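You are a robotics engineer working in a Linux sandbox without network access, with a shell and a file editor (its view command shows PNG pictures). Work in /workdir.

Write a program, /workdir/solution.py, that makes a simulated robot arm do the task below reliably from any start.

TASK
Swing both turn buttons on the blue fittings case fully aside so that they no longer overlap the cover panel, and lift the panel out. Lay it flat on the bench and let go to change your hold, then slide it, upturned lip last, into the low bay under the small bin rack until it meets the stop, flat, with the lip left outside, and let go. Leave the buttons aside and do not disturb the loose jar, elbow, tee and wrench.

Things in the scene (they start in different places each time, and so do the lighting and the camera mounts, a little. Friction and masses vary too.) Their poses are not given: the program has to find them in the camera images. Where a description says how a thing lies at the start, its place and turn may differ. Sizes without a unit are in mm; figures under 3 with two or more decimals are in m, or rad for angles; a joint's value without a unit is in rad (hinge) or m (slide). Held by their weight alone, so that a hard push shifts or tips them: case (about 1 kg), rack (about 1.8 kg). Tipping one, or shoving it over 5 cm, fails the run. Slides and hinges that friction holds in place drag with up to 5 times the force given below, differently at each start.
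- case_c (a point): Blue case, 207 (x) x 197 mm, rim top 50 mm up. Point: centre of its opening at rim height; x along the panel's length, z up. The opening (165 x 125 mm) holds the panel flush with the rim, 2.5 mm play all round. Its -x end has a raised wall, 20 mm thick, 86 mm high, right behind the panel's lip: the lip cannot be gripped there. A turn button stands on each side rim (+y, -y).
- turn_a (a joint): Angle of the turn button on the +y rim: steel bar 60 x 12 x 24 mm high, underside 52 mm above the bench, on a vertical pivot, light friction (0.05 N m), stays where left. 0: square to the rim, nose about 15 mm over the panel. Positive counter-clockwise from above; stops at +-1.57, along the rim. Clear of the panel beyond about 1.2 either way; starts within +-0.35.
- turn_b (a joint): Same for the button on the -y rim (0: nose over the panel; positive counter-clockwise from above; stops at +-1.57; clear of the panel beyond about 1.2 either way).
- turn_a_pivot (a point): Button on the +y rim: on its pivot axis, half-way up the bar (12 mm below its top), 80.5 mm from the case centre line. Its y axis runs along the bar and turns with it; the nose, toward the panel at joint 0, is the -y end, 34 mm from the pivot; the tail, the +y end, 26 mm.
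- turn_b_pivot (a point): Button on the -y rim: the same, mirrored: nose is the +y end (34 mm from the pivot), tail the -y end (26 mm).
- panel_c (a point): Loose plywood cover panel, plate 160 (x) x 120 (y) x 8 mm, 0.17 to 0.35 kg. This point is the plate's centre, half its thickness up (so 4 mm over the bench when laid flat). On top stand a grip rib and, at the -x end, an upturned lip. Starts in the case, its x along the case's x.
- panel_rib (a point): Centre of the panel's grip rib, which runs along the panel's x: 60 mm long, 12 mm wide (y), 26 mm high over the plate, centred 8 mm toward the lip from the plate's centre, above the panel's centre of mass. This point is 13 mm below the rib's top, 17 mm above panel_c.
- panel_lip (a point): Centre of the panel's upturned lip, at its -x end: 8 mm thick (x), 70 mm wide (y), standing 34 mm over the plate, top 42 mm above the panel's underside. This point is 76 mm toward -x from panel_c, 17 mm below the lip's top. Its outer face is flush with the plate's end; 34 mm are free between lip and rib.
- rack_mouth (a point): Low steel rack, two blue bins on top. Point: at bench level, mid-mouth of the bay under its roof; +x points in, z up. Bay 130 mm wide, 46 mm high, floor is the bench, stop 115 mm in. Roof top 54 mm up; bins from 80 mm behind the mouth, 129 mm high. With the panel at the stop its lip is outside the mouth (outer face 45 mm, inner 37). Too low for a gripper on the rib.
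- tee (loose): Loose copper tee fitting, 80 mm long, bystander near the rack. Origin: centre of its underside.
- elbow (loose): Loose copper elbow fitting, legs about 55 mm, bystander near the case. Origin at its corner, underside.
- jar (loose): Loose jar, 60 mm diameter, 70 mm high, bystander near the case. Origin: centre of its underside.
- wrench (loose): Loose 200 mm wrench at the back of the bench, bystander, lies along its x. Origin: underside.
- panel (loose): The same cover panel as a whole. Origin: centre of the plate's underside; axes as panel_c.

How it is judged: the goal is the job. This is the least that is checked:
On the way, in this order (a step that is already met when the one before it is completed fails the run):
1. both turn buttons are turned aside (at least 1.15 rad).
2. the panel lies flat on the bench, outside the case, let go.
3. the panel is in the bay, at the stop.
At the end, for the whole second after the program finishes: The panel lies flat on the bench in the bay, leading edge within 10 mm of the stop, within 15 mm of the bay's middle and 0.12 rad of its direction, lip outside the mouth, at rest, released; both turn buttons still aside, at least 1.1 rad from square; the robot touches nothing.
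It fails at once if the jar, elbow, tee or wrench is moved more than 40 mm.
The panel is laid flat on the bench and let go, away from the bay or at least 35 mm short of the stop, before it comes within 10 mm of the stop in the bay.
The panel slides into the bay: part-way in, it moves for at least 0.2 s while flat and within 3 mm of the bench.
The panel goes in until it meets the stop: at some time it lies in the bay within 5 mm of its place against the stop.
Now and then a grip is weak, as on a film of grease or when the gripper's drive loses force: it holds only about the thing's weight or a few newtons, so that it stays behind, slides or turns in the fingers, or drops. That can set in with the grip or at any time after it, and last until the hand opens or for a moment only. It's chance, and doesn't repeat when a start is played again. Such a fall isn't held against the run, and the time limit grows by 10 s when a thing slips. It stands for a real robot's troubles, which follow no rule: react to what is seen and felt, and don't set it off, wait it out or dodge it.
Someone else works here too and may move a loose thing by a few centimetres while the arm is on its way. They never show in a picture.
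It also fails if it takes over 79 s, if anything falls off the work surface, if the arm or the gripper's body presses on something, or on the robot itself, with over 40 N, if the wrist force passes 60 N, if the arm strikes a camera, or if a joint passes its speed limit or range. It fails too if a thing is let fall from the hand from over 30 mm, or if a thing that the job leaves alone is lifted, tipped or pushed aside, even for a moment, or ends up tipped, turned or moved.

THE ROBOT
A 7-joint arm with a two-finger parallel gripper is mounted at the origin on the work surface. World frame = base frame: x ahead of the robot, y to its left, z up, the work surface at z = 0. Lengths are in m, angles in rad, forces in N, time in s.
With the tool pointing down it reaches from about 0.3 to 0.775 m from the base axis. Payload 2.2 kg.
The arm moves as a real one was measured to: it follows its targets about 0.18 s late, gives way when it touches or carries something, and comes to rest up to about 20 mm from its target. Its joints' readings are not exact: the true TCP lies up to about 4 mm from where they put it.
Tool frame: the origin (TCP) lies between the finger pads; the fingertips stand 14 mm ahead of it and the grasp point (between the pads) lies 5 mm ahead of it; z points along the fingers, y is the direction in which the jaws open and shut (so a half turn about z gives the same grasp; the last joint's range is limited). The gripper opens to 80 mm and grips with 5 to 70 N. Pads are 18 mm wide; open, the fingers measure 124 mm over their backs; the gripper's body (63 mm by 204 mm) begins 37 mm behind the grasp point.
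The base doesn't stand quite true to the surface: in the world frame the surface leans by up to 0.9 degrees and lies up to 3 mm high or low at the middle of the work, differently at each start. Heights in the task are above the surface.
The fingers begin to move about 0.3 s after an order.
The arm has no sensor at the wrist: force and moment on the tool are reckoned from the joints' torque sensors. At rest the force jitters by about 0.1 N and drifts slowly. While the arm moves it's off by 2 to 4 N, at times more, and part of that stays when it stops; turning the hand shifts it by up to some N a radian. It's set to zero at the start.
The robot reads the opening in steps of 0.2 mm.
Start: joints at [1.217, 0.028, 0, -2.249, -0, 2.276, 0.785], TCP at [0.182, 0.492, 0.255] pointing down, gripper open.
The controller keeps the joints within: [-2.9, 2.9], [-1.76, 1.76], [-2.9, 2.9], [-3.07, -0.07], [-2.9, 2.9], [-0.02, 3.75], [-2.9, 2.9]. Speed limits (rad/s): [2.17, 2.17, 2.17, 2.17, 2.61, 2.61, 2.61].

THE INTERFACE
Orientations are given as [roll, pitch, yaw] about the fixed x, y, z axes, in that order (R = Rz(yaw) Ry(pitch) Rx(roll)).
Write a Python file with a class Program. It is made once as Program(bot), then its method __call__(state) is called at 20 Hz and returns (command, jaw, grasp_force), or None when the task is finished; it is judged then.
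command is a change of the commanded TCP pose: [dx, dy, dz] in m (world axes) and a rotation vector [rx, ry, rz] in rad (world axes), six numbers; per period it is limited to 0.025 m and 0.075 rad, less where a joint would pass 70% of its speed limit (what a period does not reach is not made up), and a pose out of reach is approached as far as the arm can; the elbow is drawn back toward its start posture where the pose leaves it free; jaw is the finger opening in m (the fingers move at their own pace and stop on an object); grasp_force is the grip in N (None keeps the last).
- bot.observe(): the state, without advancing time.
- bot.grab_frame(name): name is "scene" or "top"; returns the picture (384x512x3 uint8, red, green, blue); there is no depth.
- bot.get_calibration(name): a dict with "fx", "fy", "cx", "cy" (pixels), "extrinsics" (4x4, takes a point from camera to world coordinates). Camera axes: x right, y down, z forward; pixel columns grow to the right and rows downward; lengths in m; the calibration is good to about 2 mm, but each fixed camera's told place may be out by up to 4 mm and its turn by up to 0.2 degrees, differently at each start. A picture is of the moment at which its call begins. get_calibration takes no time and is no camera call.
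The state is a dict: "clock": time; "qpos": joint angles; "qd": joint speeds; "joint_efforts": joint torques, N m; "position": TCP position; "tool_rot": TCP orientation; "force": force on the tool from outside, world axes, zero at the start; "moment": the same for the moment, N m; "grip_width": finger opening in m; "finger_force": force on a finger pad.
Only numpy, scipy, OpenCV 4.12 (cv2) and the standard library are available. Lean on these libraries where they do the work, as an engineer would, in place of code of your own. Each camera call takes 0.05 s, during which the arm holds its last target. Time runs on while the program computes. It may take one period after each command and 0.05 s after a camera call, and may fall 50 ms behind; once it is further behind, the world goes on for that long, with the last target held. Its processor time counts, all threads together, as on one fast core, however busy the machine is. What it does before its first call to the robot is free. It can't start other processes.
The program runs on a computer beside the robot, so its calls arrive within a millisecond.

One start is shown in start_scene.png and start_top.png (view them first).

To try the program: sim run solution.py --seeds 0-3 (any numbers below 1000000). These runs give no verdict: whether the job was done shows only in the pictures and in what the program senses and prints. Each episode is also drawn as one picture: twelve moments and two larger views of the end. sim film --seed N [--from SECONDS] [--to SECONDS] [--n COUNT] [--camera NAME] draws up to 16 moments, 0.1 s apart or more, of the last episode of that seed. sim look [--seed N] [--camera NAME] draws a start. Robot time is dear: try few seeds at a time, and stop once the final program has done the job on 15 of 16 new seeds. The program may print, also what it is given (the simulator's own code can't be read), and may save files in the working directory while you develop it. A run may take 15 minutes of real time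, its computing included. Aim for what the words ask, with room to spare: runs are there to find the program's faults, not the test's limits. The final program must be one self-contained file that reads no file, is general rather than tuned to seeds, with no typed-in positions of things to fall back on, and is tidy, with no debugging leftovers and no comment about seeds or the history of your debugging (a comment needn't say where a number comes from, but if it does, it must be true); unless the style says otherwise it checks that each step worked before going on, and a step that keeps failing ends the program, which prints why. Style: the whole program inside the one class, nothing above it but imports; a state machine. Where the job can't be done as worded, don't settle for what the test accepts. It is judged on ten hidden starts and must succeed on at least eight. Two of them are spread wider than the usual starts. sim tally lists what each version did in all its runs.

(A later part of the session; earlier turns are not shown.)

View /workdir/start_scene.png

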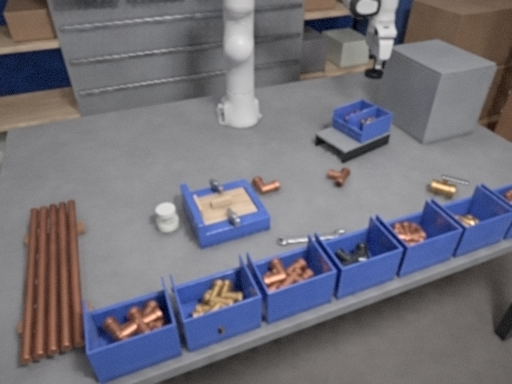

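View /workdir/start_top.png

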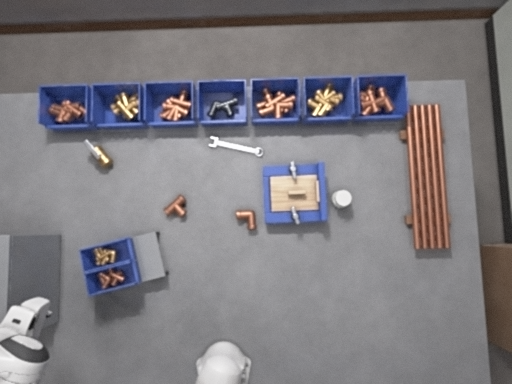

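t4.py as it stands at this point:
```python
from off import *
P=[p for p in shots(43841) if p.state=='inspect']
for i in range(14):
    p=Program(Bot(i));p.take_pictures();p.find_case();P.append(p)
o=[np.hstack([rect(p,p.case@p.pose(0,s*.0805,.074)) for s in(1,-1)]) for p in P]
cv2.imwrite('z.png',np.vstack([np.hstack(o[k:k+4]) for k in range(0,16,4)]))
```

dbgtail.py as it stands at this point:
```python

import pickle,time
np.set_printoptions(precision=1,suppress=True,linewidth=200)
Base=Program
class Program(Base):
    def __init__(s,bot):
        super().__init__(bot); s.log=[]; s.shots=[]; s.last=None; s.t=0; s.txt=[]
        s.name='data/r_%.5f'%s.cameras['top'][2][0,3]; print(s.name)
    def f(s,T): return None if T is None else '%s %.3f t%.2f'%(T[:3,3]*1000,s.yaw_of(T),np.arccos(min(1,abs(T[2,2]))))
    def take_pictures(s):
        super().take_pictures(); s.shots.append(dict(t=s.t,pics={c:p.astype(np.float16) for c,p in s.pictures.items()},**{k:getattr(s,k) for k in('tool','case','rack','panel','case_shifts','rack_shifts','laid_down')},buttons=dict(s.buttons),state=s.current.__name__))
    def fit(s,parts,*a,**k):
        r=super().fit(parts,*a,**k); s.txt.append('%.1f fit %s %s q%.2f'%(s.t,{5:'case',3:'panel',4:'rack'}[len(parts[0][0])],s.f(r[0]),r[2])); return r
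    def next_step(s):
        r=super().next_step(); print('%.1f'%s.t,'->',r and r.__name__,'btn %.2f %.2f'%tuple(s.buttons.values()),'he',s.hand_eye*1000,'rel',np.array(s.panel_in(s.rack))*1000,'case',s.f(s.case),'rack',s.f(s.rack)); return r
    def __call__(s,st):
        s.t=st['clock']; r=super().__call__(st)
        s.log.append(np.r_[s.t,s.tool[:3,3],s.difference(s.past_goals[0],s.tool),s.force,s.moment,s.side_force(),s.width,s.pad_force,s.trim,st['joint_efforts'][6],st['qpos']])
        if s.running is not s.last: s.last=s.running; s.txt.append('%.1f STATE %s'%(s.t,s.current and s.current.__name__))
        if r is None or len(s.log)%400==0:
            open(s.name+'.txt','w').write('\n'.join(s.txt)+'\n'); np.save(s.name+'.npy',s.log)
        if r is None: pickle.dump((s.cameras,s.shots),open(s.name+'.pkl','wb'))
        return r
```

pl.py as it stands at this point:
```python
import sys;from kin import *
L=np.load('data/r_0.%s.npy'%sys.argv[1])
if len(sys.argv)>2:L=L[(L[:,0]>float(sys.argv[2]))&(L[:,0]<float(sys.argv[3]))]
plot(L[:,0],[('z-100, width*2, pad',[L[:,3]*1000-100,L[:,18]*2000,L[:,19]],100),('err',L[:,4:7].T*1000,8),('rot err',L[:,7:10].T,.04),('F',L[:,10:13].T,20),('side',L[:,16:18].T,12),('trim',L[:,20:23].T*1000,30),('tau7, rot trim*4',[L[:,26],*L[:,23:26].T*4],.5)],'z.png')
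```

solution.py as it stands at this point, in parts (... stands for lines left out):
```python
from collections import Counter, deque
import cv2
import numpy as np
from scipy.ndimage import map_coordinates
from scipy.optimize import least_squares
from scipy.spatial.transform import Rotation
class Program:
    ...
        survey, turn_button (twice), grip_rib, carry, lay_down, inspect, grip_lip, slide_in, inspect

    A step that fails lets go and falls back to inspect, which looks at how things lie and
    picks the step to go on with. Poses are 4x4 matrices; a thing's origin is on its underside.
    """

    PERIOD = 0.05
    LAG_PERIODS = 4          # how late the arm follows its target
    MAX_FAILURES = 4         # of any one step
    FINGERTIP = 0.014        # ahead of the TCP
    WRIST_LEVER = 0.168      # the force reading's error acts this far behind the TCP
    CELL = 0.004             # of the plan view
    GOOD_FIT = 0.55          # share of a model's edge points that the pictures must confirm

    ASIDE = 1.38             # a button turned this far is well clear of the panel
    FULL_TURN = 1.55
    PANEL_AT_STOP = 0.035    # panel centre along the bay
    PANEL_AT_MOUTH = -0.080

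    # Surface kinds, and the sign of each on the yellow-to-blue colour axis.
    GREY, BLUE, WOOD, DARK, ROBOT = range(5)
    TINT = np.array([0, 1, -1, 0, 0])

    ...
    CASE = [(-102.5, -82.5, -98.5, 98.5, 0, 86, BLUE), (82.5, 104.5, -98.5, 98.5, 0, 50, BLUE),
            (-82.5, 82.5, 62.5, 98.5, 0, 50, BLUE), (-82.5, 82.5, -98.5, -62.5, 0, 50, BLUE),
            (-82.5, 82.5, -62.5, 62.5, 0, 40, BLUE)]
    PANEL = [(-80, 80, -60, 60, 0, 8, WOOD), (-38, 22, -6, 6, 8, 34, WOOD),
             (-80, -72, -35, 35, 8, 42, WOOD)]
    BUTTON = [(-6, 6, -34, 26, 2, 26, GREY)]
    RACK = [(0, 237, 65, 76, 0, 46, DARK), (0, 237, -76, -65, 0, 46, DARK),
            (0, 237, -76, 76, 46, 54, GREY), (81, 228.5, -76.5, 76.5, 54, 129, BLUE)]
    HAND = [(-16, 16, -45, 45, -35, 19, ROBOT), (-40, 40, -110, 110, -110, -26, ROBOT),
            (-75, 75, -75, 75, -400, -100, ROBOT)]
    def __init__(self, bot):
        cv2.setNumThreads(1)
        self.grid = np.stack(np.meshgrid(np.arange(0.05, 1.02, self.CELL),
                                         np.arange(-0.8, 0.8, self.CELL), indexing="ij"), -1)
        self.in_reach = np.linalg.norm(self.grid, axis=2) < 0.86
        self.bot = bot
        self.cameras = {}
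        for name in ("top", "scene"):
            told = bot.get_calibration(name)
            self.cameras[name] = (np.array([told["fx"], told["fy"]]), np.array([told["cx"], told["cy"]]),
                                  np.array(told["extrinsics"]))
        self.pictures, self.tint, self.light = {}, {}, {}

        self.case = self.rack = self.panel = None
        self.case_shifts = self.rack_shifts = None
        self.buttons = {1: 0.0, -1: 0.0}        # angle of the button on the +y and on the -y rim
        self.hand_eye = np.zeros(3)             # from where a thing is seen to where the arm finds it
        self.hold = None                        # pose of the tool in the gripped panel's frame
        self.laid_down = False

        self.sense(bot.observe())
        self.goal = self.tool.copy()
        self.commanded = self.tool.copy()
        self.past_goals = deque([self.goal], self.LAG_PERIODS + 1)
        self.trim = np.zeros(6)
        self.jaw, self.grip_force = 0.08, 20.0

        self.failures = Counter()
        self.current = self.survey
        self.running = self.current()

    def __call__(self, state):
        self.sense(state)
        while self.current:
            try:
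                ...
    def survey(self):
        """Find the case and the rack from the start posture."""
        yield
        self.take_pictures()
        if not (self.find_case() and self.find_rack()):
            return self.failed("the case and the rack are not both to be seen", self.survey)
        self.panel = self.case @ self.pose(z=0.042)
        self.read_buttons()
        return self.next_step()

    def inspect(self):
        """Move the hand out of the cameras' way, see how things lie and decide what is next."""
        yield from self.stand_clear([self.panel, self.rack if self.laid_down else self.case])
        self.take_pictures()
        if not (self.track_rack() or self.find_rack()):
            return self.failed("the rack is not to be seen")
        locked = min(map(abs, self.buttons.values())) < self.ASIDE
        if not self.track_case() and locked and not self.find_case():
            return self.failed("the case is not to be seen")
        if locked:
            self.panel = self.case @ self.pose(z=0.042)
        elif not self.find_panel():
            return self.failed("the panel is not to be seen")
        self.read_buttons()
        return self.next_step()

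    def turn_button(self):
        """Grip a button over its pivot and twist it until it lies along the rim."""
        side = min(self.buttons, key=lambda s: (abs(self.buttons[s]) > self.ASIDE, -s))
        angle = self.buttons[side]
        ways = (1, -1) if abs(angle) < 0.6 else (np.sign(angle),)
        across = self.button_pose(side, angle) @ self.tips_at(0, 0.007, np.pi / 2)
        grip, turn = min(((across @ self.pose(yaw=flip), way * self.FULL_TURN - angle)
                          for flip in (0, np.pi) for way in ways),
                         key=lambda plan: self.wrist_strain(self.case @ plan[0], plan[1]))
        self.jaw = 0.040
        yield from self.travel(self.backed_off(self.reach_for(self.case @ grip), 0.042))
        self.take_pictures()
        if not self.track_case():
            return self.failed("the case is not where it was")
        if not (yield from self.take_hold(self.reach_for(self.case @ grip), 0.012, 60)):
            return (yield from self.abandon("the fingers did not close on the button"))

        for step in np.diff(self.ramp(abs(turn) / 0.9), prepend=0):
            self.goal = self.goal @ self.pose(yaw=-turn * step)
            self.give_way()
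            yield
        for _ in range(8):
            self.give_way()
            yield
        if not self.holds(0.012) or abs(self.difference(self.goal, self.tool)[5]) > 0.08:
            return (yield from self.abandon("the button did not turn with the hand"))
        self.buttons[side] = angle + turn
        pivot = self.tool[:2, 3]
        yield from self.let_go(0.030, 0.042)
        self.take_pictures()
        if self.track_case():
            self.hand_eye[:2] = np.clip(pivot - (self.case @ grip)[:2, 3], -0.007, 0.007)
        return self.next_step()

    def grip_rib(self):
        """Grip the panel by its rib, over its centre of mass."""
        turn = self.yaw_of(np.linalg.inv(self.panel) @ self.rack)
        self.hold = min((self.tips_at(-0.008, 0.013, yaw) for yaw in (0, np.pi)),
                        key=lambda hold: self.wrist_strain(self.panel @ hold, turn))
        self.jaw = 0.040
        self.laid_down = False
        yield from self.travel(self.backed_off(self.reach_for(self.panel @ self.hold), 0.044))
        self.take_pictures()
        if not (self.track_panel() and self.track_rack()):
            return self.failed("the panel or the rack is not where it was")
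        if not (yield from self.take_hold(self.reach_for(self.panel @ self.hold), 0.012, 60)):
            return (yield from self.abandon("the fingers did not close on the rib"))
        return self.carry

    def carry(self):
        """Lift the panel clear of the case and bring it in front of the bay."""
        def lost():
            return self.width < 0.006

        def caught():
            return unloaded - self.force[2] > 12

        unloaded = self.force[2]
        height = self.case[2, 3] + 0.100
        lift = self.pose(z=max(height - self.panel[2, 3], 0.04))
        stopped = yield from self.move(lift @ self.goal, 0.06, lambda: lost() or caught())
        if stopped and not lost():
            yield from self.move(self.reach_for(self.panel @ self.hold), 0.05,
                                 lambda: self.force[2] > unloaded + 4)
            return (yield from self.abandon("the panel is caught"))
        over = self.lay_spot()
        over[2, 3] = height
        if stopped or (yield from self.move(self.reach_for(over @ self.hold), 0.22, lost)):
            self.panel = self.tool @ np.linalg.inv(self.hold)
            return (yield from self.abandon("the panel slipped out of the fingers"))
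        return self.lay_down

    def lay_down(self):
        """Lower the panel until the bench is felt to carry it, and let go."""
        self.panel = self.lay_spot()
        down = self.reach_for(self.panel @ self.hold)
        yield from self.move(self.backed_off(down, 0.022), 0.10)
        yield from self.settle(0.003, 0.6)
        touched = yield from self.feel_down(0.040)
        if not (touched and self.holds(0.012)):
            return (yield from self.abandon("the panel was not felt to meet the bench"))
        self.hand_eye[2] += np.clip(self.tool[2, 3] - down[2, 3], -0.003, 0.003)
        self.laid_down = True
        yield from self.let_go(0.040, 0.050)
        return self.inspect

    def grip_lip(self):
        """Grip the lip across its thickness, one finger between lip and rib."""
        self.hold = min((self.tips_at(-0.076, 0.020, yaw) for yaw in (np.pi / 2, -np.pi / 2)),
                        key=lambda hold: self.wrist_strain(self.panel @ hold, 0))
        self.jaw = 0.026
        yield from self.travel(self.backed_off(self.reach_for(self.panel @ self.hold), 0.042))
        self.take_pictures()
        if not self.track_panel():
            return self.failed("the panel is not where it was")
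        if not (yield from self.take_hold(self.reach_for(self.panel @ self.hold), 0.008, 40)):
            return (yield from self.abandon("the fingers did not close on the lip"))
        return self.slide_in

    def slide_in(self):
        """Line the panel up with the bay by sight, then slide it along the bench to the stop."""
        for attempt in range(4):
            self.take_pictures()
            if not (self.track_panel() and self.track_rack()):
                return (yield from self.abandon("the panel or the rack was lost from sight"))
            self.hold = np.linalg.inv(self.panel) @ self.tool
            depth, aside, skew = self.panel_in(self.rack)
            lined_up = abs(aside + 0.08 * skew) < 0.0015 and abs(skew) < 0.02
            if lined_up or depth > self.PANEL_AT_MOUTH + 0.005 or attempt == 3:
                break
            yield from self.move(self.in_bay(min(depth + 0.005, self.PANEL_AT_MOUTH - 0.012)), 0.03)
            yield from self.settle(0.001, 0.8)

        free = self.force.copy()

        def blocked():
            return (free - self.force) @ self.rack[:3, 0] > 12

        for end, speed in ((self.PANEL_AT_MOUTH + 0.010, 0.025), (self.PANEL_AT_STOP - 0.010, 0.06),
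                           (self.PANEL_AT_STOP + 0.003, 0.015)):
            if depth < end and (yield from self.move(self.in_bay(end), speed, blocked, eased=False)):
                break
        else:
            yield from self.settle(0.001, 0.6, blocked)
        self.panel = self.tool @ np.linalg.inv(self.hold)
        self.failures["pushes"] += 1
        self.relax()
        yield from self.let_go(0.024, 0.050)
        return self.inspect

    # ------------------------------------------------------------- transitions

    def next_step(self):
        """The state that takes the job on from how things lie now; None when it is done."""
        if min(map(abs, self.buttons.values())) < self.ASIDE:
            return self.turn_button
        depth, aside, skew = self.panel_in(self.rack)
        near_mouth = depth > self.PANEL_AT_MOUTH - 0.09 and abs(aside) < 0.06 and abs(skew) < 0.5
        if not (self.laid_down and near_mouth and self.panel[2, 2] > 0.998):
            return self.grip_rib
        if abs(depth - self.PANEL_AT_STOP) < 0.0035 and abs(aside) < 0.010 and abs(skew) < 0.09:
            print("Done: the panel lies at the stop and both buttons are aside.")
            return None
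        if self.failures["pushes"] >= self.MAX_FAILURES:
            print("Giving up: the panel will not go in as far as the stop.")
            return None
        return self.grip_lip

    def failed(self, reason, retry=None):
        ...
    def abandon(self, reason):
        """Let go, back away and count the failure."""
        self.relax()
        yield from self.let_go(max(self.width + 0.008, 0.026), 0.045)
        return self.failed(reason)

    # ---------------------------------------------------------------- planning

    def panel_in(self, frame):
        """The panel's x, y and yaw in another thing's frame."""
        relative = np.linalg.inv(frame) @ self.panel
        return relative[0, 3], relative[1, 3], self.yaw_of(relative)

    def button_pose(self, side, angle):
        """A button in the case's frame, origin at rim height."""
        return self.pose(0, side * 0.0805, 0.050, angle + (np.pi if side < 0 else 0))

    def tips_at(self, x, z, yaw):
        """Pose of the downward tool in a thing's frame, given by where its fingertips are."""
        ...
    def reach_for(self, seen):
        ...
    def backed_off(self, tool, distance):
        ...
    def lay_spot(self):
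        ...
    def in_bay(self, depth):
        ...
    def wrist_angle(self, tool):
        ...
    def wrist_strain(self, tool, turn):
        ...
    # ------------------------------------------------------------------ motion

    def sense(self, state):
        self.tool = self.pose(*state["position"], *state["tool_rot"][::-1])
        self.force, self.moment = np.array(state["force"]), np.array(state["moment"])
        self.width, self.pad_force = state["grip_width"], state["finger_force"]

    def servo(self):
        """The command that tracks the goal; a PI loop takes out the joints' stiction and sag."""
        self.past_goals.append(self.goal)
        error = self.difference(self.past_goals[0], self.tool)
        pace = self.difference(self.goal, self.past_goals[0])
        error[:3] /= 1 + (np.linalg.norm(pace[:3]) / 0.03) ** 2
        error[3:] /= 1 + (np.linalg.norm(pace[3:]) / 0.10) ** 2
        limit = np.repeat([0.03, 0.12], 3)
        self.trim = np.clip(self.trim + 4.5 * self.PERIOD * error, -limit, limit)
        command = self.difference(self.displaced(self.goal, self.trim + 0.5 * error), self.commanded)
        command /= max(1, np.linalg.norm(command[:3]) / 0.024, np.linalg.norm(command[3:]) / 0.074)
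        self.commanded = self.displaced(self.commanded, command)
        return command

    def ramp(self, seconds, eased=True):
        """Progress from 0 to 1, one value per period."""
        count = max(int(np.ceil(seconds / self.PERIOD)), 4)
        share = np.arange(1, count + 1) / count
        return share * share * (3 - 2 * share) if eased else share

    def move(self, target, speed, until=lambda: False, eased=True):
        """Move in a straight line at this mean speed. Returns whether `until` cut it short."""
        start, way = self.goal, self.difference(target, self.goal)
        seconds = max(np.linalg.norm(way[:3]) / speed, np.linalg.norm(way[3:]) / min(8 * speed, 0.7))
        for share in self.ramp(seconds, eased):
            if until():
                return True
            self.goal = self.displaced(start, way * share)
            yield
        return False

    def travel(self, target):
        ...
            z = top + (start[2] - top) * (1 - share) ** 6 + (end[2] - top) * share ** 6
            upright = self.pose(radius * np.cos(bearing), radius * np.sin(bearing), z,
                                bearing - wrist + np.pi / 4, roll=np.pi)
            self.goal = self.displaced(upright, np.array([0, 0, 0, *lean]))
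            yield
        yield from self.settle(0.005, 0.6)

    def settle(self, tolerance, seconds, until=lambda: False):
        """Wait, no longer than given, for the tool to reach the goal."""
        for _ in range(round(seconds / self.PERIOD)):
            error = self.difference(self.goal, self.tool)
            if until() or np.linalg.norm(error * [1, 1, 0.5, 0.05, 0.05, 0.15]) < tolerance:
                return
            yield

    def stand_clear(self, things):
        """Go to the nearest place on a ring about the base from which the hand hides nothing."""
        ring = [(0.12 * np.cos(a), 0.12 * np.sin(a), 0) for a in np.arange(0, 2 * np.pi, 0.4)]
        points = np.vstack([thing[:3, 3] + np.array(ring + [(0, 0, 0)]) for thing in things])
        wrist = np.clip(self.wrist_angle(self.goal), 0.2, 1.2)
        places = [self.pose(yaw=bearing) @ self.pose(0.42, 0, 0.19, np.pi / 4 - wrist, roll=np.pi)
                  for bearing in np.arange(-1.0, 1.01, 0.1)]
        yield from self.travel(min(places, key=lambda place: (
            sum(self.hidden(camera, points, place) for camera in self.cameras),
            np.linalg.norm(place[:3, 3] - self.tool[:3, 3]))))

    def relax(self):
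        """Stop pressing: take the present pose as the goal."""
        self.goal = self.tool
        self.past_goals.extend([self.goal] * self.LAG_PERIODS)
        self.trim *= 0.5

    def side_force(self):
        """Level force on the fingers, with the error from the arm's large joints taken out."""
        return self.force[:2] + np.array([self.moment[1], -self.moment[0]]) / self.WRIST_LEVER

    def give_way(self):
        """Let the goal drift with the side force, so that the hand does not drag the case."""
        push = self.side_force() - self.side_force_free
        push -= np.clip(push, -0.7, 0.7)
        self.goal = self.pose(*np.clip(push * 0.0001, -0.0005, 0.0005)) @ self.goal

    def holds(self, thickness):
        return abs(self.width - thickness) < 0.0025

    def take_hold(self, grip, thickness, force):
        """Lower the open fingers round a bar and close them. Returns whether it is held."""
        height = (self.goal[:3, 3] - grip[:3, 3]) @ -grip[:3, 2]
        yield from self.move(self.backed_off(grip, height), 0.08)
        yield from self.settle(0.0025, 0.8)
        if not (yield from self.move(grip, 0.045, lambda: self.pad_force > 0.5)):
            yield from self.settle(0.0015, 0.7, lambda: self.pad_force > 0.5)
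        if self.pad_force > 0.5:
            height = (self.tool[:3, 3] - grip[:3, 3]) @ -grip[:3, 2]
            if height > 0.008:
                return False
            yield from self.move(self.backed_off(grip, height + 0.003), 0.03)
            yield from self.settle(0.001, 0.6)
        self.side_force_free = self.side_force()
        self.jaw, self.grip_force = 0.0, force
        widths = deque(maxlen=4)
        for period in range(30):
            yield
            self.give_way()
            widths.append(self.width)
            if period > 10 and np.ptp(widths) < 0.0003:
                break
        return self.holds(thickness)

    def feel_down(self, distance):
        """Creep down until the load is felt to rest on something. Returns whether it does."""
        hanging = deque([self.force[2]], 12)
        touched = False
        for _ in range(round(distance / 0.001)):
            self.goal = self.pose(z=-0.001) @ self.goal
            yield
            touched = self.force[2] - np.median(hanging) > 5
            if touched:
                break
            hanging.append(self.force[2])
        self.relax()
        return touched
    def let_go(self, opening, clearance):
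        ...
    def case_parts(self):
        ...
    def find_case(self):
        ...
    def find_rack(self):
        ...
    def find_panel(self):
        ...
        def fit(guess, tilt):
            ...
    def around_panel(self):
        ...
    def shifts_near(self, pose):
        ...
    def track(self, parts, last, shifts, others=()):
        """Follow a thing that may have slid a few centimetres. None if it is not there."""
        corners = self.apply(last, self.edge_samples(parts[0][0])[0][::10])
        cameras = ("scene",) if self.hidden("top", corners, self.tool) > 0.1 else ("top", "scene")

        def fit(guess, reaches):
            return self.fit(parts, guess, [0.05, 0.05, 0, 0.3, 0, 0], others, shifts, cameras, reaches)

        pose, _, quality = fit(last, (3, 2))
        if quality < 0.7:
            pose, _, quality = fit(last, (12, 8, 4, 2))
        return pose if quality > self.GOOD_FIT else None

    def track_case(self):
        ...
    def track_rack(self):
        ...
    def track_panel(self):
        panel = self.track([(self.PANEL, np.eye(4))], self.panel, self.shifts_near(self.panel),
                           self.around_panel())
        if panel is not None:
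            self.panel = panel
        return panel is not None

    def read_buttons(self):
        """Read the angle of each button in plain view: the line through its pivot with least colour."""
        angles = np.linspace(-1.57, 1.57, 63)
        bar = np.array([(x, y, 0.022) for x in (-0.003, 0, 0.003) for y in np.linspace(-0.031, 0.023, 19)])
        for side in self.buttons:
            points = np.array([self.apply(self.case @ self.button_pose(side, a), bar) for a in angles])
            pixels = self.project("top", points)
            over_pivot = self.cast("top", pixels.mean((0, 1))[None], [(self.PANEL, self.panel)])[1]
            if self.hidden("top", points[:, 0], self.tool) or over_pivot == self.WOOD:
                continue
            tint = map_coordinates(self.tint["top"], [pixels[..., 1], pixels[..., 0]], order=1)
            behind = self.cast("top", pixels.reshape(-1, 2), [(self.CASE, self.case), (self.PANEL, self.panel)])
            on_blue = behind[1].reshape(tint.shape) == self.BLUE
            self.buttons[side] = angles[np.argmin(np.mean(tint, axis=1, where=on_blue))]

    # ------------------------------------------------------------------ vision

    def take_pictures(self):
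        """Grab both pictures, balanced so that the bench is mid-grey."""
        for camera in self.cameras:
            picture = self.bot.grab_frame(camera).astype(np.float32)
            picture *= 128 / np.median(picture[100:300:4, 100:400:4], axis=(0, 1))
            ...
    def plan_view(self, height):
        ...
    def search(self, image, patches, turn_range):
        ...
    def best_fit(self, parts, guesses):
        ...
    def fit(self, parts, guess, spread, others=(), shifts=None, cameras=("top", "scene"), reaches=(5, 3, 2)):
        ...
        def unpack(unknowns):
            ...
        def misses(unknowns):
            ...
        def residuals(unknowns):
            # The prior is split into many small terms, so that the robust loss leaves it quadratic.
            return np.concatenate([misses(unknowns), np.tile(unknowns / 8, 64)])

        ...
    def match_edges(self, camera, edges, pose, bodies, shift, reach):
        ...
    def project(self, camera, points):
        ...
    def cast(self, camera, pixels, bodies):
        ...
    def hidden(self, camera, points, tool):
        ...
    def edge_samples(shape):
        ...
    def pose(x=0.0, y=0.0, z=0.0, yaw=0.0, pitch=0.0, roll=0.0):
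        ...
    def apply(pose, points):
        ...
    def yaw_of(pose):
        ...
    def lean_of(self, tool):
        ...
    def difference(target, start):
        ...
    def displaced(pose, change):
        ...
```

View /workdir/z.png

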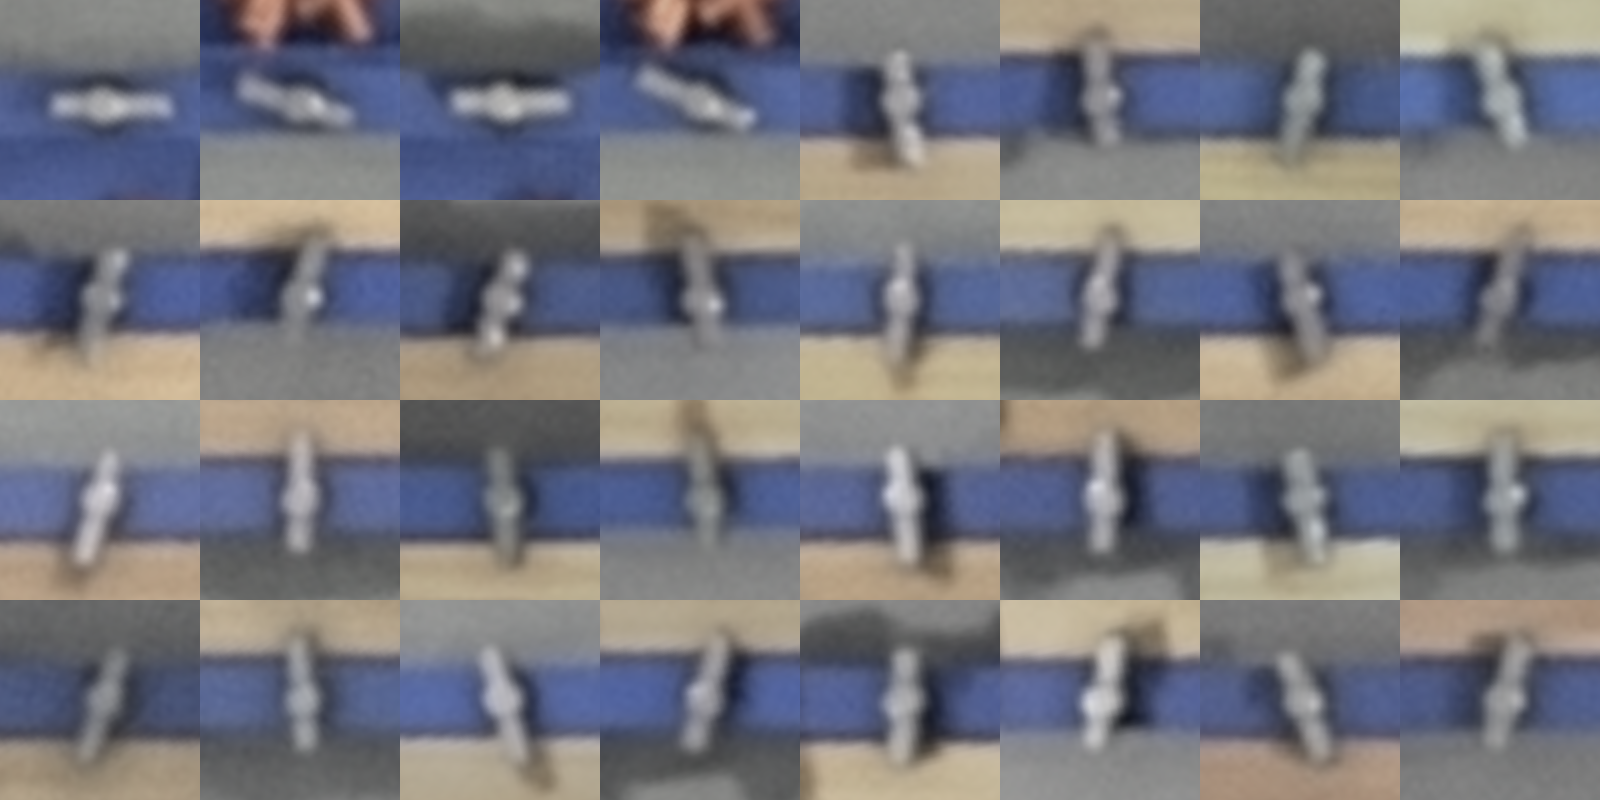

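```bash
cd /workdir; cat > ed.py <<'E'
import re
def load(): return open('solution.py').read()
def meth(name,new):
    s=load();m=re.search(r'    def %s\(.*?(?=\n    (?:def |@|# ---))'%name,s,re.S);assert m,name
    open('solution.py','w').write(s[:m.start()]+(new.strip('\n')+'\n' if new else '')+s[m.end()+(0 if new else 1):])
def rep(a,b):
    s=load();assert s.count(a)==1,(a,s.count(a));open('solution.py','w').write(s.replace(a,b))
E
cat > e1.py <<'E'
from ed import *
meth('read_buttons','''
    def read_buttons(self):
        """Read the angle of each button in plain view: in red light it is a bright ridge on the rim."""
        angles = np.linspace(-1.57, 1.57, 79)
        strip = np.array([[(x, y, 0.025) for y in np.linspace(-0.032, 0.024, 29)] for x in (-0.010, 0, 0.010)])
        for side, believed in self.buttons.items():
            points = np.array([self.apply(self.case @ self.button_pose(side, a), strip) for a in angles])
            if self.hidden("top", points[:, 1, 8], [(self.HAND, self.tool), (self.PANEL, self.panel)]):
                continue
            pixels = self.project("top", points) + self.case_shifts["top"]
            red = map_coordinates(self.pictures["top"][..., 0], [pixels[..., 1], pixels[..., 0]], order=1)
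            ridge = np.maximum(red[:, 1] - np.maximum(red[:, 0], red[:, 2]), 0).mean(axis=1)
            angle = angles[ridge.argmax()]
            if ridge.max() > 12:
                # Along the rim, nose and tail look too much alike to overrule the known side.
                self.buttons[side] = np.copysign(angle, believed) if abs(angle * believed) > 1.8 else angle
''')
meth('hidden','''
    def hidden(self, camera, points, bodies):
        """Share of the points that the bodies hide from a camera."""
        mount = self.cameras[camera][2]
        depth = self.cast(camera, self.project(camera, points), bodies)[0]
        return np.mean(depth < (points - mount[:3, 3]) @ mount[:3, 2])
''')
rep('self.hidden(camera, points, place)','self.hidden(camera, points, [(self.HAND, place)])')
rep('''        cameras = ("scene",) if self.hidden("top", corners, self.tool) > 0.1 else ("top", "scene")
''','''        under_hand = self.hidden("top", corners, [(self.HAND, self.tool)]) > 0.1
        cameras = ("scene",) if under_hand else ("top", "scene")
''')
rep('np.tile(unknowns / 8, 64)','np.tile(unknowns / 8, 200)')
rep('''    WRIST_LEVER = 0.168      # the force reading's error acts this far behind the TCP
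''','')
rep('LAG_PERIODS = 4 ','LAG_PERIODS = 5 ')
rep('FULL_TURN = 1.55\n','FULL_TURN = 1.54\n    HOLD_DOWN = 15.0         # N on the case, so that a stiff button turns and the case does not\n')
meth('side_force','');meth('give_way','''
    def bear_down(self, force):
        """Nudge the goal's height, once a period, toward this upward force reading."""
        self.goal = self.pose(z=np.clip(0.00015 * (self.force[2] - force), -0.002, 0.002)) @ self.goal
''')
meth('bear_down','')
rep('''        self.force, self.moment = np.array(state["force"]), np.array(state["moment"])
''','''        self.force = np.array(state["force"])
''')
rep('''        self.trim = np.zeros(6)
''','''        self.trim, self.last_error = np.zeros(6), np.zeros(6)
        self.bearing = None                     # upward force reading to keep, in place of the goal's height
''')
meth('servo','''
    def servo(self):
        """The command that tracks the goal; a PID loop takes out the joints' stiction and sag."""
        self.past_goals.append(self.goal)
        error = self.difference(self.past_goals[0], self.tool)
        pace = self.difference(self.goal, self.past_goals[0])
        error[:3] /= 1 + (np.linalg.norm(pace[:3]) / 0.04) ** 2
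        error[3:] /= 1 + (np.linalg.norm(pace[3:]) / 0.15) ** 2
        if self.bearing is not None:
            error[2] = np.clip(0.0008 * (self.force[2] - self.bearing), -0.01, 0.01)
        limit = np.repeat([0.04, 0.12], 3)
        self.trim = np.clip(self.trim + 4 * self.PERIOD * error, -limit, limit)
        correction = self.trim + 0.45 * error + 0.05 * (error - self.last_error) / self.PERIOD
        if self.bearing is not None:
            correction[2], error[2] = self.trim[2], 0
        self.last_error = error
        command = self.difference(self.displaced(self.goal, correction), self.commanded)
        command /= max(1, np.linalg.norm(command[:3]) / 0.024, np.linalg.norm(command[3:]) / 0.074)
        self.commanded = self.displaced(self.commanded, command)
        return command
''')
meth('relax','''
    def stay(self):
        """Take the present position as the goal, so as not to fight what the hand is touching."""
        self.goal = self.pose(*self.difference(self.tool, self.goal)[:3]) @ self.goal
        self.past_goals.extend([self.goal] * self.LAG_PERIODS)

    def wait(self, seconds, until=lambda: False):
        for _ in range(round(seconds / self.PERIOD)):
            if until():
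                return
            yield
''')
meth('settle','''
    def settle(self, tolerance, seconds, until=lambda: False):
        """Wait, no longer than given, for the tool to reach the goal."""
        weights = [1, 1, 0.5, 0.05, 0.05, 0.15]
        yield from self.wait(seconds, lambda: until() or np.linalg.norm(
            self.difference(self.goal, self.tool) * weights) < tolerance)
''')
meth('take_hold','''
    def take_hold(self, grip, thickness, force):
        """Lower the open fingers round a bar and close them. Returns whether it is held."""
        def height():
            return (grip[:3, 3] - self.tool[:3, 3]) @ grip[:3, 2]

        def touching():
            return self.pad_force > 0.5

        above = self.backed_off(grip, self.HOVER)
        if np.linalg.norm(above[:2, 3] - self.tool[:2, 3]) > 0.006:
            yield from self.move(above, 0.08)
            yield from self.settle(0.004, 0.8)
        if not (yield from self.move(grip, 0.04, touching)):
            yield from self.wait(0.3, touching)
            yield from self.settle(0.002, 0.6, touching)
        if touching():
            if height() > 0.008:
                return False
            yield from self.move(self.backed_off(grip, max(height() + 0.003, 0)), 0.03)
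            yield from self.settle(0.0015, 0.6)
        self.free_force = self.force
        self.jaw, self.grip_force = 0.0, force
        widths = deque(maxlen=3)
        for period in range(30):
            yield
            widths.append(self.width)
            if period > 10 and np.ptp(widths) < 0.0003:
                break
        self.stay()
        return self.holds(thickness)
''')
rep('''    CELL = 0.004 ''','''    HOVER = 0.044            # above a grip, where the hand is clear and the last look is taken
    CELL = 0.004 ''')
rep('''        self.jaw, self.grip_force = 0.08, 20.0
''','''        self.jaw, self.grip_force = 0.08, 20.0
        self.free_force = self.force            # force reading just before the fingers last closed
''')
s=load().replace('self.relax()','self.stay()')
s=s.replace('@ grip), 0.042)','@ grip), self.HOVER)').replace('self.hold), 0.044)','self.hold), self.HOVER)').replace('self.hold), 0.042)','self.hold), self.HOVER)')
a=s.index('        for step in np.diff');b=s.index('    def grip_rib')
s=s[:a]+'''        self.bearing = self.free_force[2] + self.HOLD_DOWN
        yield from self.wait(1.0, lambda: self.force[2] > self.bearing - 5)
        yield from self.move(self.goal @ self.pose(yaw=-turn), 0.12)
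        self.bearing -= self.HOLD_DOWN - 3
        yield from self.wait(0.4)
        self.take_pictures()
        if not (self.holds(0.012) and self.track_case()):
            self.buttons[side] = np.sign(turn) * 1.3
            return (yield from self.abandon("the button did not turn with the hand"))
        twist = self.difference(self.tool, self.case @ grip)
        self.buttons[side] = angle + twist[5]
        self.hand_eye[:2] = np.clip(twist[:2], -0.007, 0.007)
        if abs(self.buttons[side]) < self.ASIDE:
            return (yield from self.abandon("the button stopped short"))
        yield from self.let_go(0.030)
        return self.next_step()

'''+s[b:]
s=s.replace('let_go(0.040, 0.050)','let_go(0.040)').replace('0.026), 0.045)','0.026))').replace('min(8 * speed, 0.7)','min(8 * speed, 0.85)')
open('solution.py','w').write(s)
meth('let_go','''
    def let_go(self, opening):
        """Open the fingers, wait until they have, and draw the hand back."""
        if self.bearing is not None:
            self.bearing = self.free_force[2] - 2
            yield from self.wait(0.6, lambda: self.force[2] < self.free_force[2] + 3)
        self.jaw = opening
        yield from self.wait(0.3)
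        self.bearing = None
        self.stay()
        yield from self.wait(1.2, lambda: self.width > min(opening - 0.003, 0.026))
        yield from self.move(self.backed_off(self.goal, self.HOVER), 0.07)
        yield from self.wait(0.5, lambda: self.tool[2, 3] > self.goal[2, 3] - 0.012)
''')
meth('grip_lip','''
    def grip_lip(self):
        """Grip the lip across its thickness, one finger between lip and rib."""
        grip = min((self.tips_at(-0.076, 0.020, yaw) for yaw in (np.pi / 2, -np.pi / 2)),
                   key=lambda grip: self.wrist_strain(self.panel @ grip, 0))
        seen = self.panel
        self.jaw = 0.026
        yield from self.travel(self.backed_off(self.reach_for(seen @ grip), self.HOVER))
        if not self.panel_still_at(seen):
            return self.failed("the panel is not where it was")
        if not (yield from self.take_hold(self.reach_for(seen @ grip), 0.008, 40)):
            return (yield from self.abandon("the fingers did not close on the lip"))
        if not self.panel_still_at(seen):
            return (yield from self.abandon("the panel has shifted"))
        # The pads square the panel and shift it lengthwise; sideways it stays where both cameras saw it.
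        lengthwise = (np.linalg.inv(self.panel) @ self.tool)[0, 3]
        self.hold = grip.copy()
        self.hold[:3, 3] = lengthwise, *(np.linalg.inv(seen) @ self.tool)[1:3, 3]
        self.panel = self.held_panel()
        return self.slide_in
''')
meth('slide_in','''
    def slide_in(self):
        """Line the panel up with the bay, then slide it along the bench to the stop."""
        pushes = deque(maxlen=24)

        def resisted(newtons):
            pushes.append(-self.force @ self.rack[:3, 0])
            return min(list(pushes)[-2:]) - np.median(pushes) > newtons

        self.bearing = self.free_force[2] + 1.5
        depth = self.panel_in(self.rack)[0]
        if depth < self.PANEL_AT_MOUTH + 0.005:
            outside = self.in_bay(self.PANEL_AT_MOUTH - 0.014)
            yield from self.move(outside, 0.03)
            yield from self.settle(0.0012, 0.8)
            jammed = yield from self.move(self.in_bay(self.PANEL_AT_MOUTH + 0.010), 0.02,
                                          lambda: resisted(7), eased=False)
            yield from self.wait(0 if jammed else 0.25)
            self.panel, rack = self.held_panel(), self.rack
            self.take_pictures()
            if jammed or not self.track_rack() or np.linalg.norm(rack[:2, 3] - self.rack[:2, 3]) > 0.005:
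                yield from self.move(outside, 0.04)
                self.panel = self.held_panel()
                return (yield from self.abandon("the panel caught on the mouth of the bay"))
        if not (yield from self.move(self.in_bay(max(depth, self.PANEL_AT_STOP - 0.010)), 0.05,
                                     lambda: resisted(7), eased=False)):
            if not (yield from self.move(self.in_bay(self.PANEL_AT_STOP + 0.002), 0.012,
                                         lambda: resisted(3.5), eased=False)):
                yield from self.wait(0.3, lambda: resisted(3.5))
        self.stay()
        self.panel = self.held_panel()
        self.slides += 1
        yield from self.let_go(0.024)
        return self.inspect
''')
rep('self.failures["pushes"] >=','self.slides >=')
rep('''        self.failures = Counter()
''','''        self.failures = Counter()
        self.slides = 0
''')
rep('''            self.panel = self.tool @ np.linalg.inv(self.hold)
''','''            self.panel = self.held_panel()
''')
rep('''    def button_pose(''','''    def held_panel(self):
        return self.tool @ np.linalg.inv(self.hold)

    def button_pose(''')
rep('''    def read_buttons(''','''    def panel_still_at(self, seen):
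        self.take_pictures()
        return self.track_panel() and np.all(np.abs(self.panel_in(seen)) < [0.008, 0.006, 0.08])

    def read_buttons(''')
E
python3 e1.py; sed -i 's/s.force,s.moment,s.side_force()/s.force,st["moment"],0,0/' dbgtail.py; sed -i "s/('side',L\[:,16:18\].T,12),//" pl.py
cat >> t4.py <<'E'
for p in P:
    if p.panel is None:p.panel=p.case@p.pose(z=.042)
    p.read_buttons();print(np.array(list(p.buttons.values())))
E
python3 t4.py; cat solution.py dbgtail.py > dev.py; time sim run dev.py --seeds 0-1; cat data/r_0.43841.txt; python3 pl.py 43841
```

View /workdir/z.png

```text
[1.489 1.328]
[1.53  1.208]
[0.201 0.121]
[-0.282  0.282]
[-0.322 -0.322]
[-0.322  0.04 ]
[-0.081 -0.161]
[ 0.322 -0.282]
[-0.282 -0.04 ]
[0.04 0.04]
[0.081 0.   ]
[0.403 0.04 ]
[-0.282  0.081]
[ 0.242 -0.242]
[-0.081 -0.201]
[ 0.362 -0.322]
seed 0: ran (46.7 s, 2.25 s of it while the program computed)
  peaks (forces smoothed over 0.04 s; joint_speed as a share of its limit): {'wrist_N': 17.65, 'joint_speed': 0.48}
  printed:
    data/r_0.43841
    0.1 -> turn_button btn 0.20 0.12 he [0. 0. 0.] rel [-437.5 -161.8  450.1] case [ 530.2 -176.5    4.4] 1.773 t0.00 rack [480.9 287.3   6.4] 1.322 t0.00
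    10.0 -> turn_button btn 1.54 0.12 he [ 2.2 -2.6  0. ] rel [-437.3 -162.2  451.5] case [ 530.6 -176.5    4.4] 1.774 t0.00 rack [480.9 287.3   6.4] 1.322 t0.00
    18.3 -> grip_rib btn 1.54 1.56 he [ 0.6 -0.7  0. ] rel [-436.2 -159.7  437. ] case [ 528.5 -174.7    4.4] 1.759 t0.00 rack [480.9 287.3   6.4] 1.322 t0.00
    29.6 -> grip_lip btn 1.53 1.53 he [ 0.6 -0.7  0.8] rel [-100.1    0.2   -0.2] case [ 528.2 -174.6    4.4] 1.771 t0.00 rack [480.9 287.3   6.4] 1.322 t0.00
    inspect: the panel is not to be seen; trying again.
    inspect: the panel is not to be seen; trying again.
    inspect: the panel is not to be seen; trying again.
    Giving up: inspect keeps failing, the panel is not to be seen.
seed 1: ran (47.35 s, 0.45 s of it while the program computed)
  peaks (forces smoothed over 0.04 s; joint_speed as a share of its limit): {'wrist_N': 17.17, 'joint_speed': 0.49}
  printed:
    data/r_0.44017
    0.1 -> turn_button btn -0.28 0.28 he [0. 0. 0.] rel [-395.6 -176.7  682.9] case [ 580.5 -186.3   -1.8] 2.263 t0.00 rack [400.2 207.6  -1. ] 1.580 t0.00
    10.1 -> turn_button btn -1.54 0.28 he [ 1.1 -3.3  0. ] rel [-395.1 -177.5  678.6] case [ 581.3 -185.9   -1.8] 2.259 t0.00 rack [400.2 207.6  -1. ] 1.580 t0.00
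    19.8 -> grip_rib btn -1.54 -1.51 he [ 1.5 -6.   0. ] rel [-391.9 -177.7  641.9] case [ 581.5 -182.7   -1.8] 2.222 t0.00 rack [400.2 207.6  -1. ] 1.580 t0.00
    33.2 -> grip_lip btn -1.53 -1.49 he [ 1.5 -6.   0.6] rel [-95.4   6.    9. ] case [ 578.7 -180.3   -1.8] 2.241 t0.00 rack [400.2 207.6  -1. ] 1.580 t0.00
    Done: the panel lies at the stop and both buttons are aside.
    46.0 -> None btn -1.53 -1.49 he [ 1.5 -6.   0.6] rel [35.6 -0.2 12.4] case [ 578.7 -180.2   -1.8] 2.241 t0.00 rack [400.2 207.6  -1. ] 1.580 t0.00
seed 0 drawn, picture: /workdir/pics/film_20_0.png
seed 1 drawn, picture: /workdir/pics/film_20_1.png
2 run
0.0 STATE survey
0.1 fit case [ 530.1 -176.5    4.4] 1.773 t0.00 q0.79
0.1 fit case [ 528.9 -175.2    4.8] -1.368 t0.00 q0.65
0.1 fit case [ 530.2 -176.5    4.4] 1.773 t0.00 q0.79
0.1 fit rack [480.8 287.3   6.4] 1.322 t0.00 q0.81
0.1 fit rack [668.4 399.6   5.2] 2.899 t0.00 q0.43
0.1 fit rack [557.7 587.3   5.6] -1.825 t0.00 q0.63
0.1 fit rack [370.6 476.8   5.9] -0.266 t0.00 q0.46
0.1 fit rack [480.9 287.3   6.4] 1.322 t0.00 q0.85
0.1 STATE turn_button
3.5 fit case [ 529.9 -176.8    4.4] 1.771 t0.00 q0.75
8.2 fit case [ 530.6 -176.5    4.4] 1.774 t0.00 q0.77
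10.0 STATE turn_button
11.9 fit case [ 527.3 -174.9    4.4] 1.771 t0.00 q0.78
16.8 fit case [ 528.5 -174.7    4.4] 1.759 t0.00 q0.82
18.3 STATE grip_rib
19.1 fit panel [ 527.4 -172.2   46.4] 1.765 t0.00 q0.95
19.1 fit rack [480.7 287.1   6.4] 1.321 t0.00 q0.78
22.0 STATE carry
24.7 STATE lay_down
28.3 STATE inspect
29.6 fit rack [480.8 287.3   6.4] 1.322 t0.00 q0.81
29.6 fit case [ 528.2 -174.6    4.4] 1.771 t0.00 q0.80
29.6 fit panel [456.1 190.3   8.6] 1.322 t0.00 q0.88
29.6 STATE grip_lip
31.8 fit panel [454.4 190.9   8.6] 1.320 t0.00 q0.80
34.0 fit panel [452.9 192.7   8.6] 1.346 t0.00 q0.92
34.0 STATE slide_in
36.5 fit rack [479.8 287.3   6.4] 1.317 t0.00 q0.82
41.1 STATE inspect
42.3 fit rack [484.5 290.7   6.4] 1.343 t0.00 q0.77
42.3 fit case [ 528.2 -174.5    4.4] 1.771 t0.00 q0.81
42.3 fit panel [488.9 324.2   8.7] 1.340 t0.00 q0.83
42.3 fit panel [452.  252.5  13.5] -0.217 t0.07 q0.20
42.3 fit panel [456.3 267.6   0.3] 2.944 t0.17 q0.20
42.3 fit panel [454.9 237.2  30. ] -0.068 t0.20 q0.17
42.3 fit panel [451.1 234.4  31.1] 2.917 t0.24 q0.18
42.3 fit panel [451.9 252.9  12.7] -0.226 t0.07 q0.23
42.3 STATE inspect
43.1 fit rack [484.5 290.8   6.4] 1.343 t0.00 q0.77
43.1 fit case [ 528.2 -174.5    4.4] 1.773 t0.00 q0.82
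43.1 fit panel [489.  324.3   8.9] 1.340 t0.00 q0.84
43.1 fit panel [452.3 253.5  12.8] -0.217 t0.07 q0.21
43.1 fit panel [455.9 266.   -0.2] 2.917 t0.17 q0.23
43.1 fit panel [447.6 232.2  40.9] -0.214 t0.05 q0.20
43.1 fit panel [447.8 232.7  38. ] 2.920 t0.02 q0.20
43.1 fit panel [453.3 260.5   3. ] 2.862 t0.12 q0.22
43.1 STATE inspect
44.0 fit rack [484.5 290.7   6.4] 1.342 t0.00 q0.77
44.0 fit case [ 528.2 -174.6    4.4] 1.772 t0.00 q0.81
44.0 fit panel [489.2 324.    9.1] 1.336 t0.00 q0.82
44.0 fit panel [451.9 252.6  13.5] -0.222 t0.07 q0.20
44.0 fit panel [454.9 263.2   3.6] 2.931 t0.15 q0.21
44.0 fit panel [447.6 229.4  48.3] -0.188 t0.01 q0.08
44.0 fit panel [446.2 224.   69.6] 2.929 t0.17 q0.12
44.0 fit panel [454.4 262.9   2.5] 2.898 t0.15 q0.21
44.0 STATE inspect
44.8 fit rack [484.5 290.6   6.4] 1.343 t0.00 q0.76
44.8 fit case [ 528.3 -174.5    4.4] 1.771 t0.00 q0.81
44.8 fit panel [489.2 323.7   9.7] 1.338 t0.00 q0.81
44.8 fit panel [450.5 238.2  20.1] -0.163 t0.17 q0.24
44.8 fit panel [452.3 245.5  -0.3] 2.927 t0.17 q0.22
44.8 fit panel [446.8 231.   55.9] -0.234 t0.23 q0.15
44.8 fit panel [448.  229.5  48.4] 2.943 t0.00 q0.10
44.8 fit panel [450.8 236.   25.9] -0.139 t0.28 q0.22
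44.8 STATE None

real	0m58.641s
user	0m0.036s
sys	0m0.004s
```

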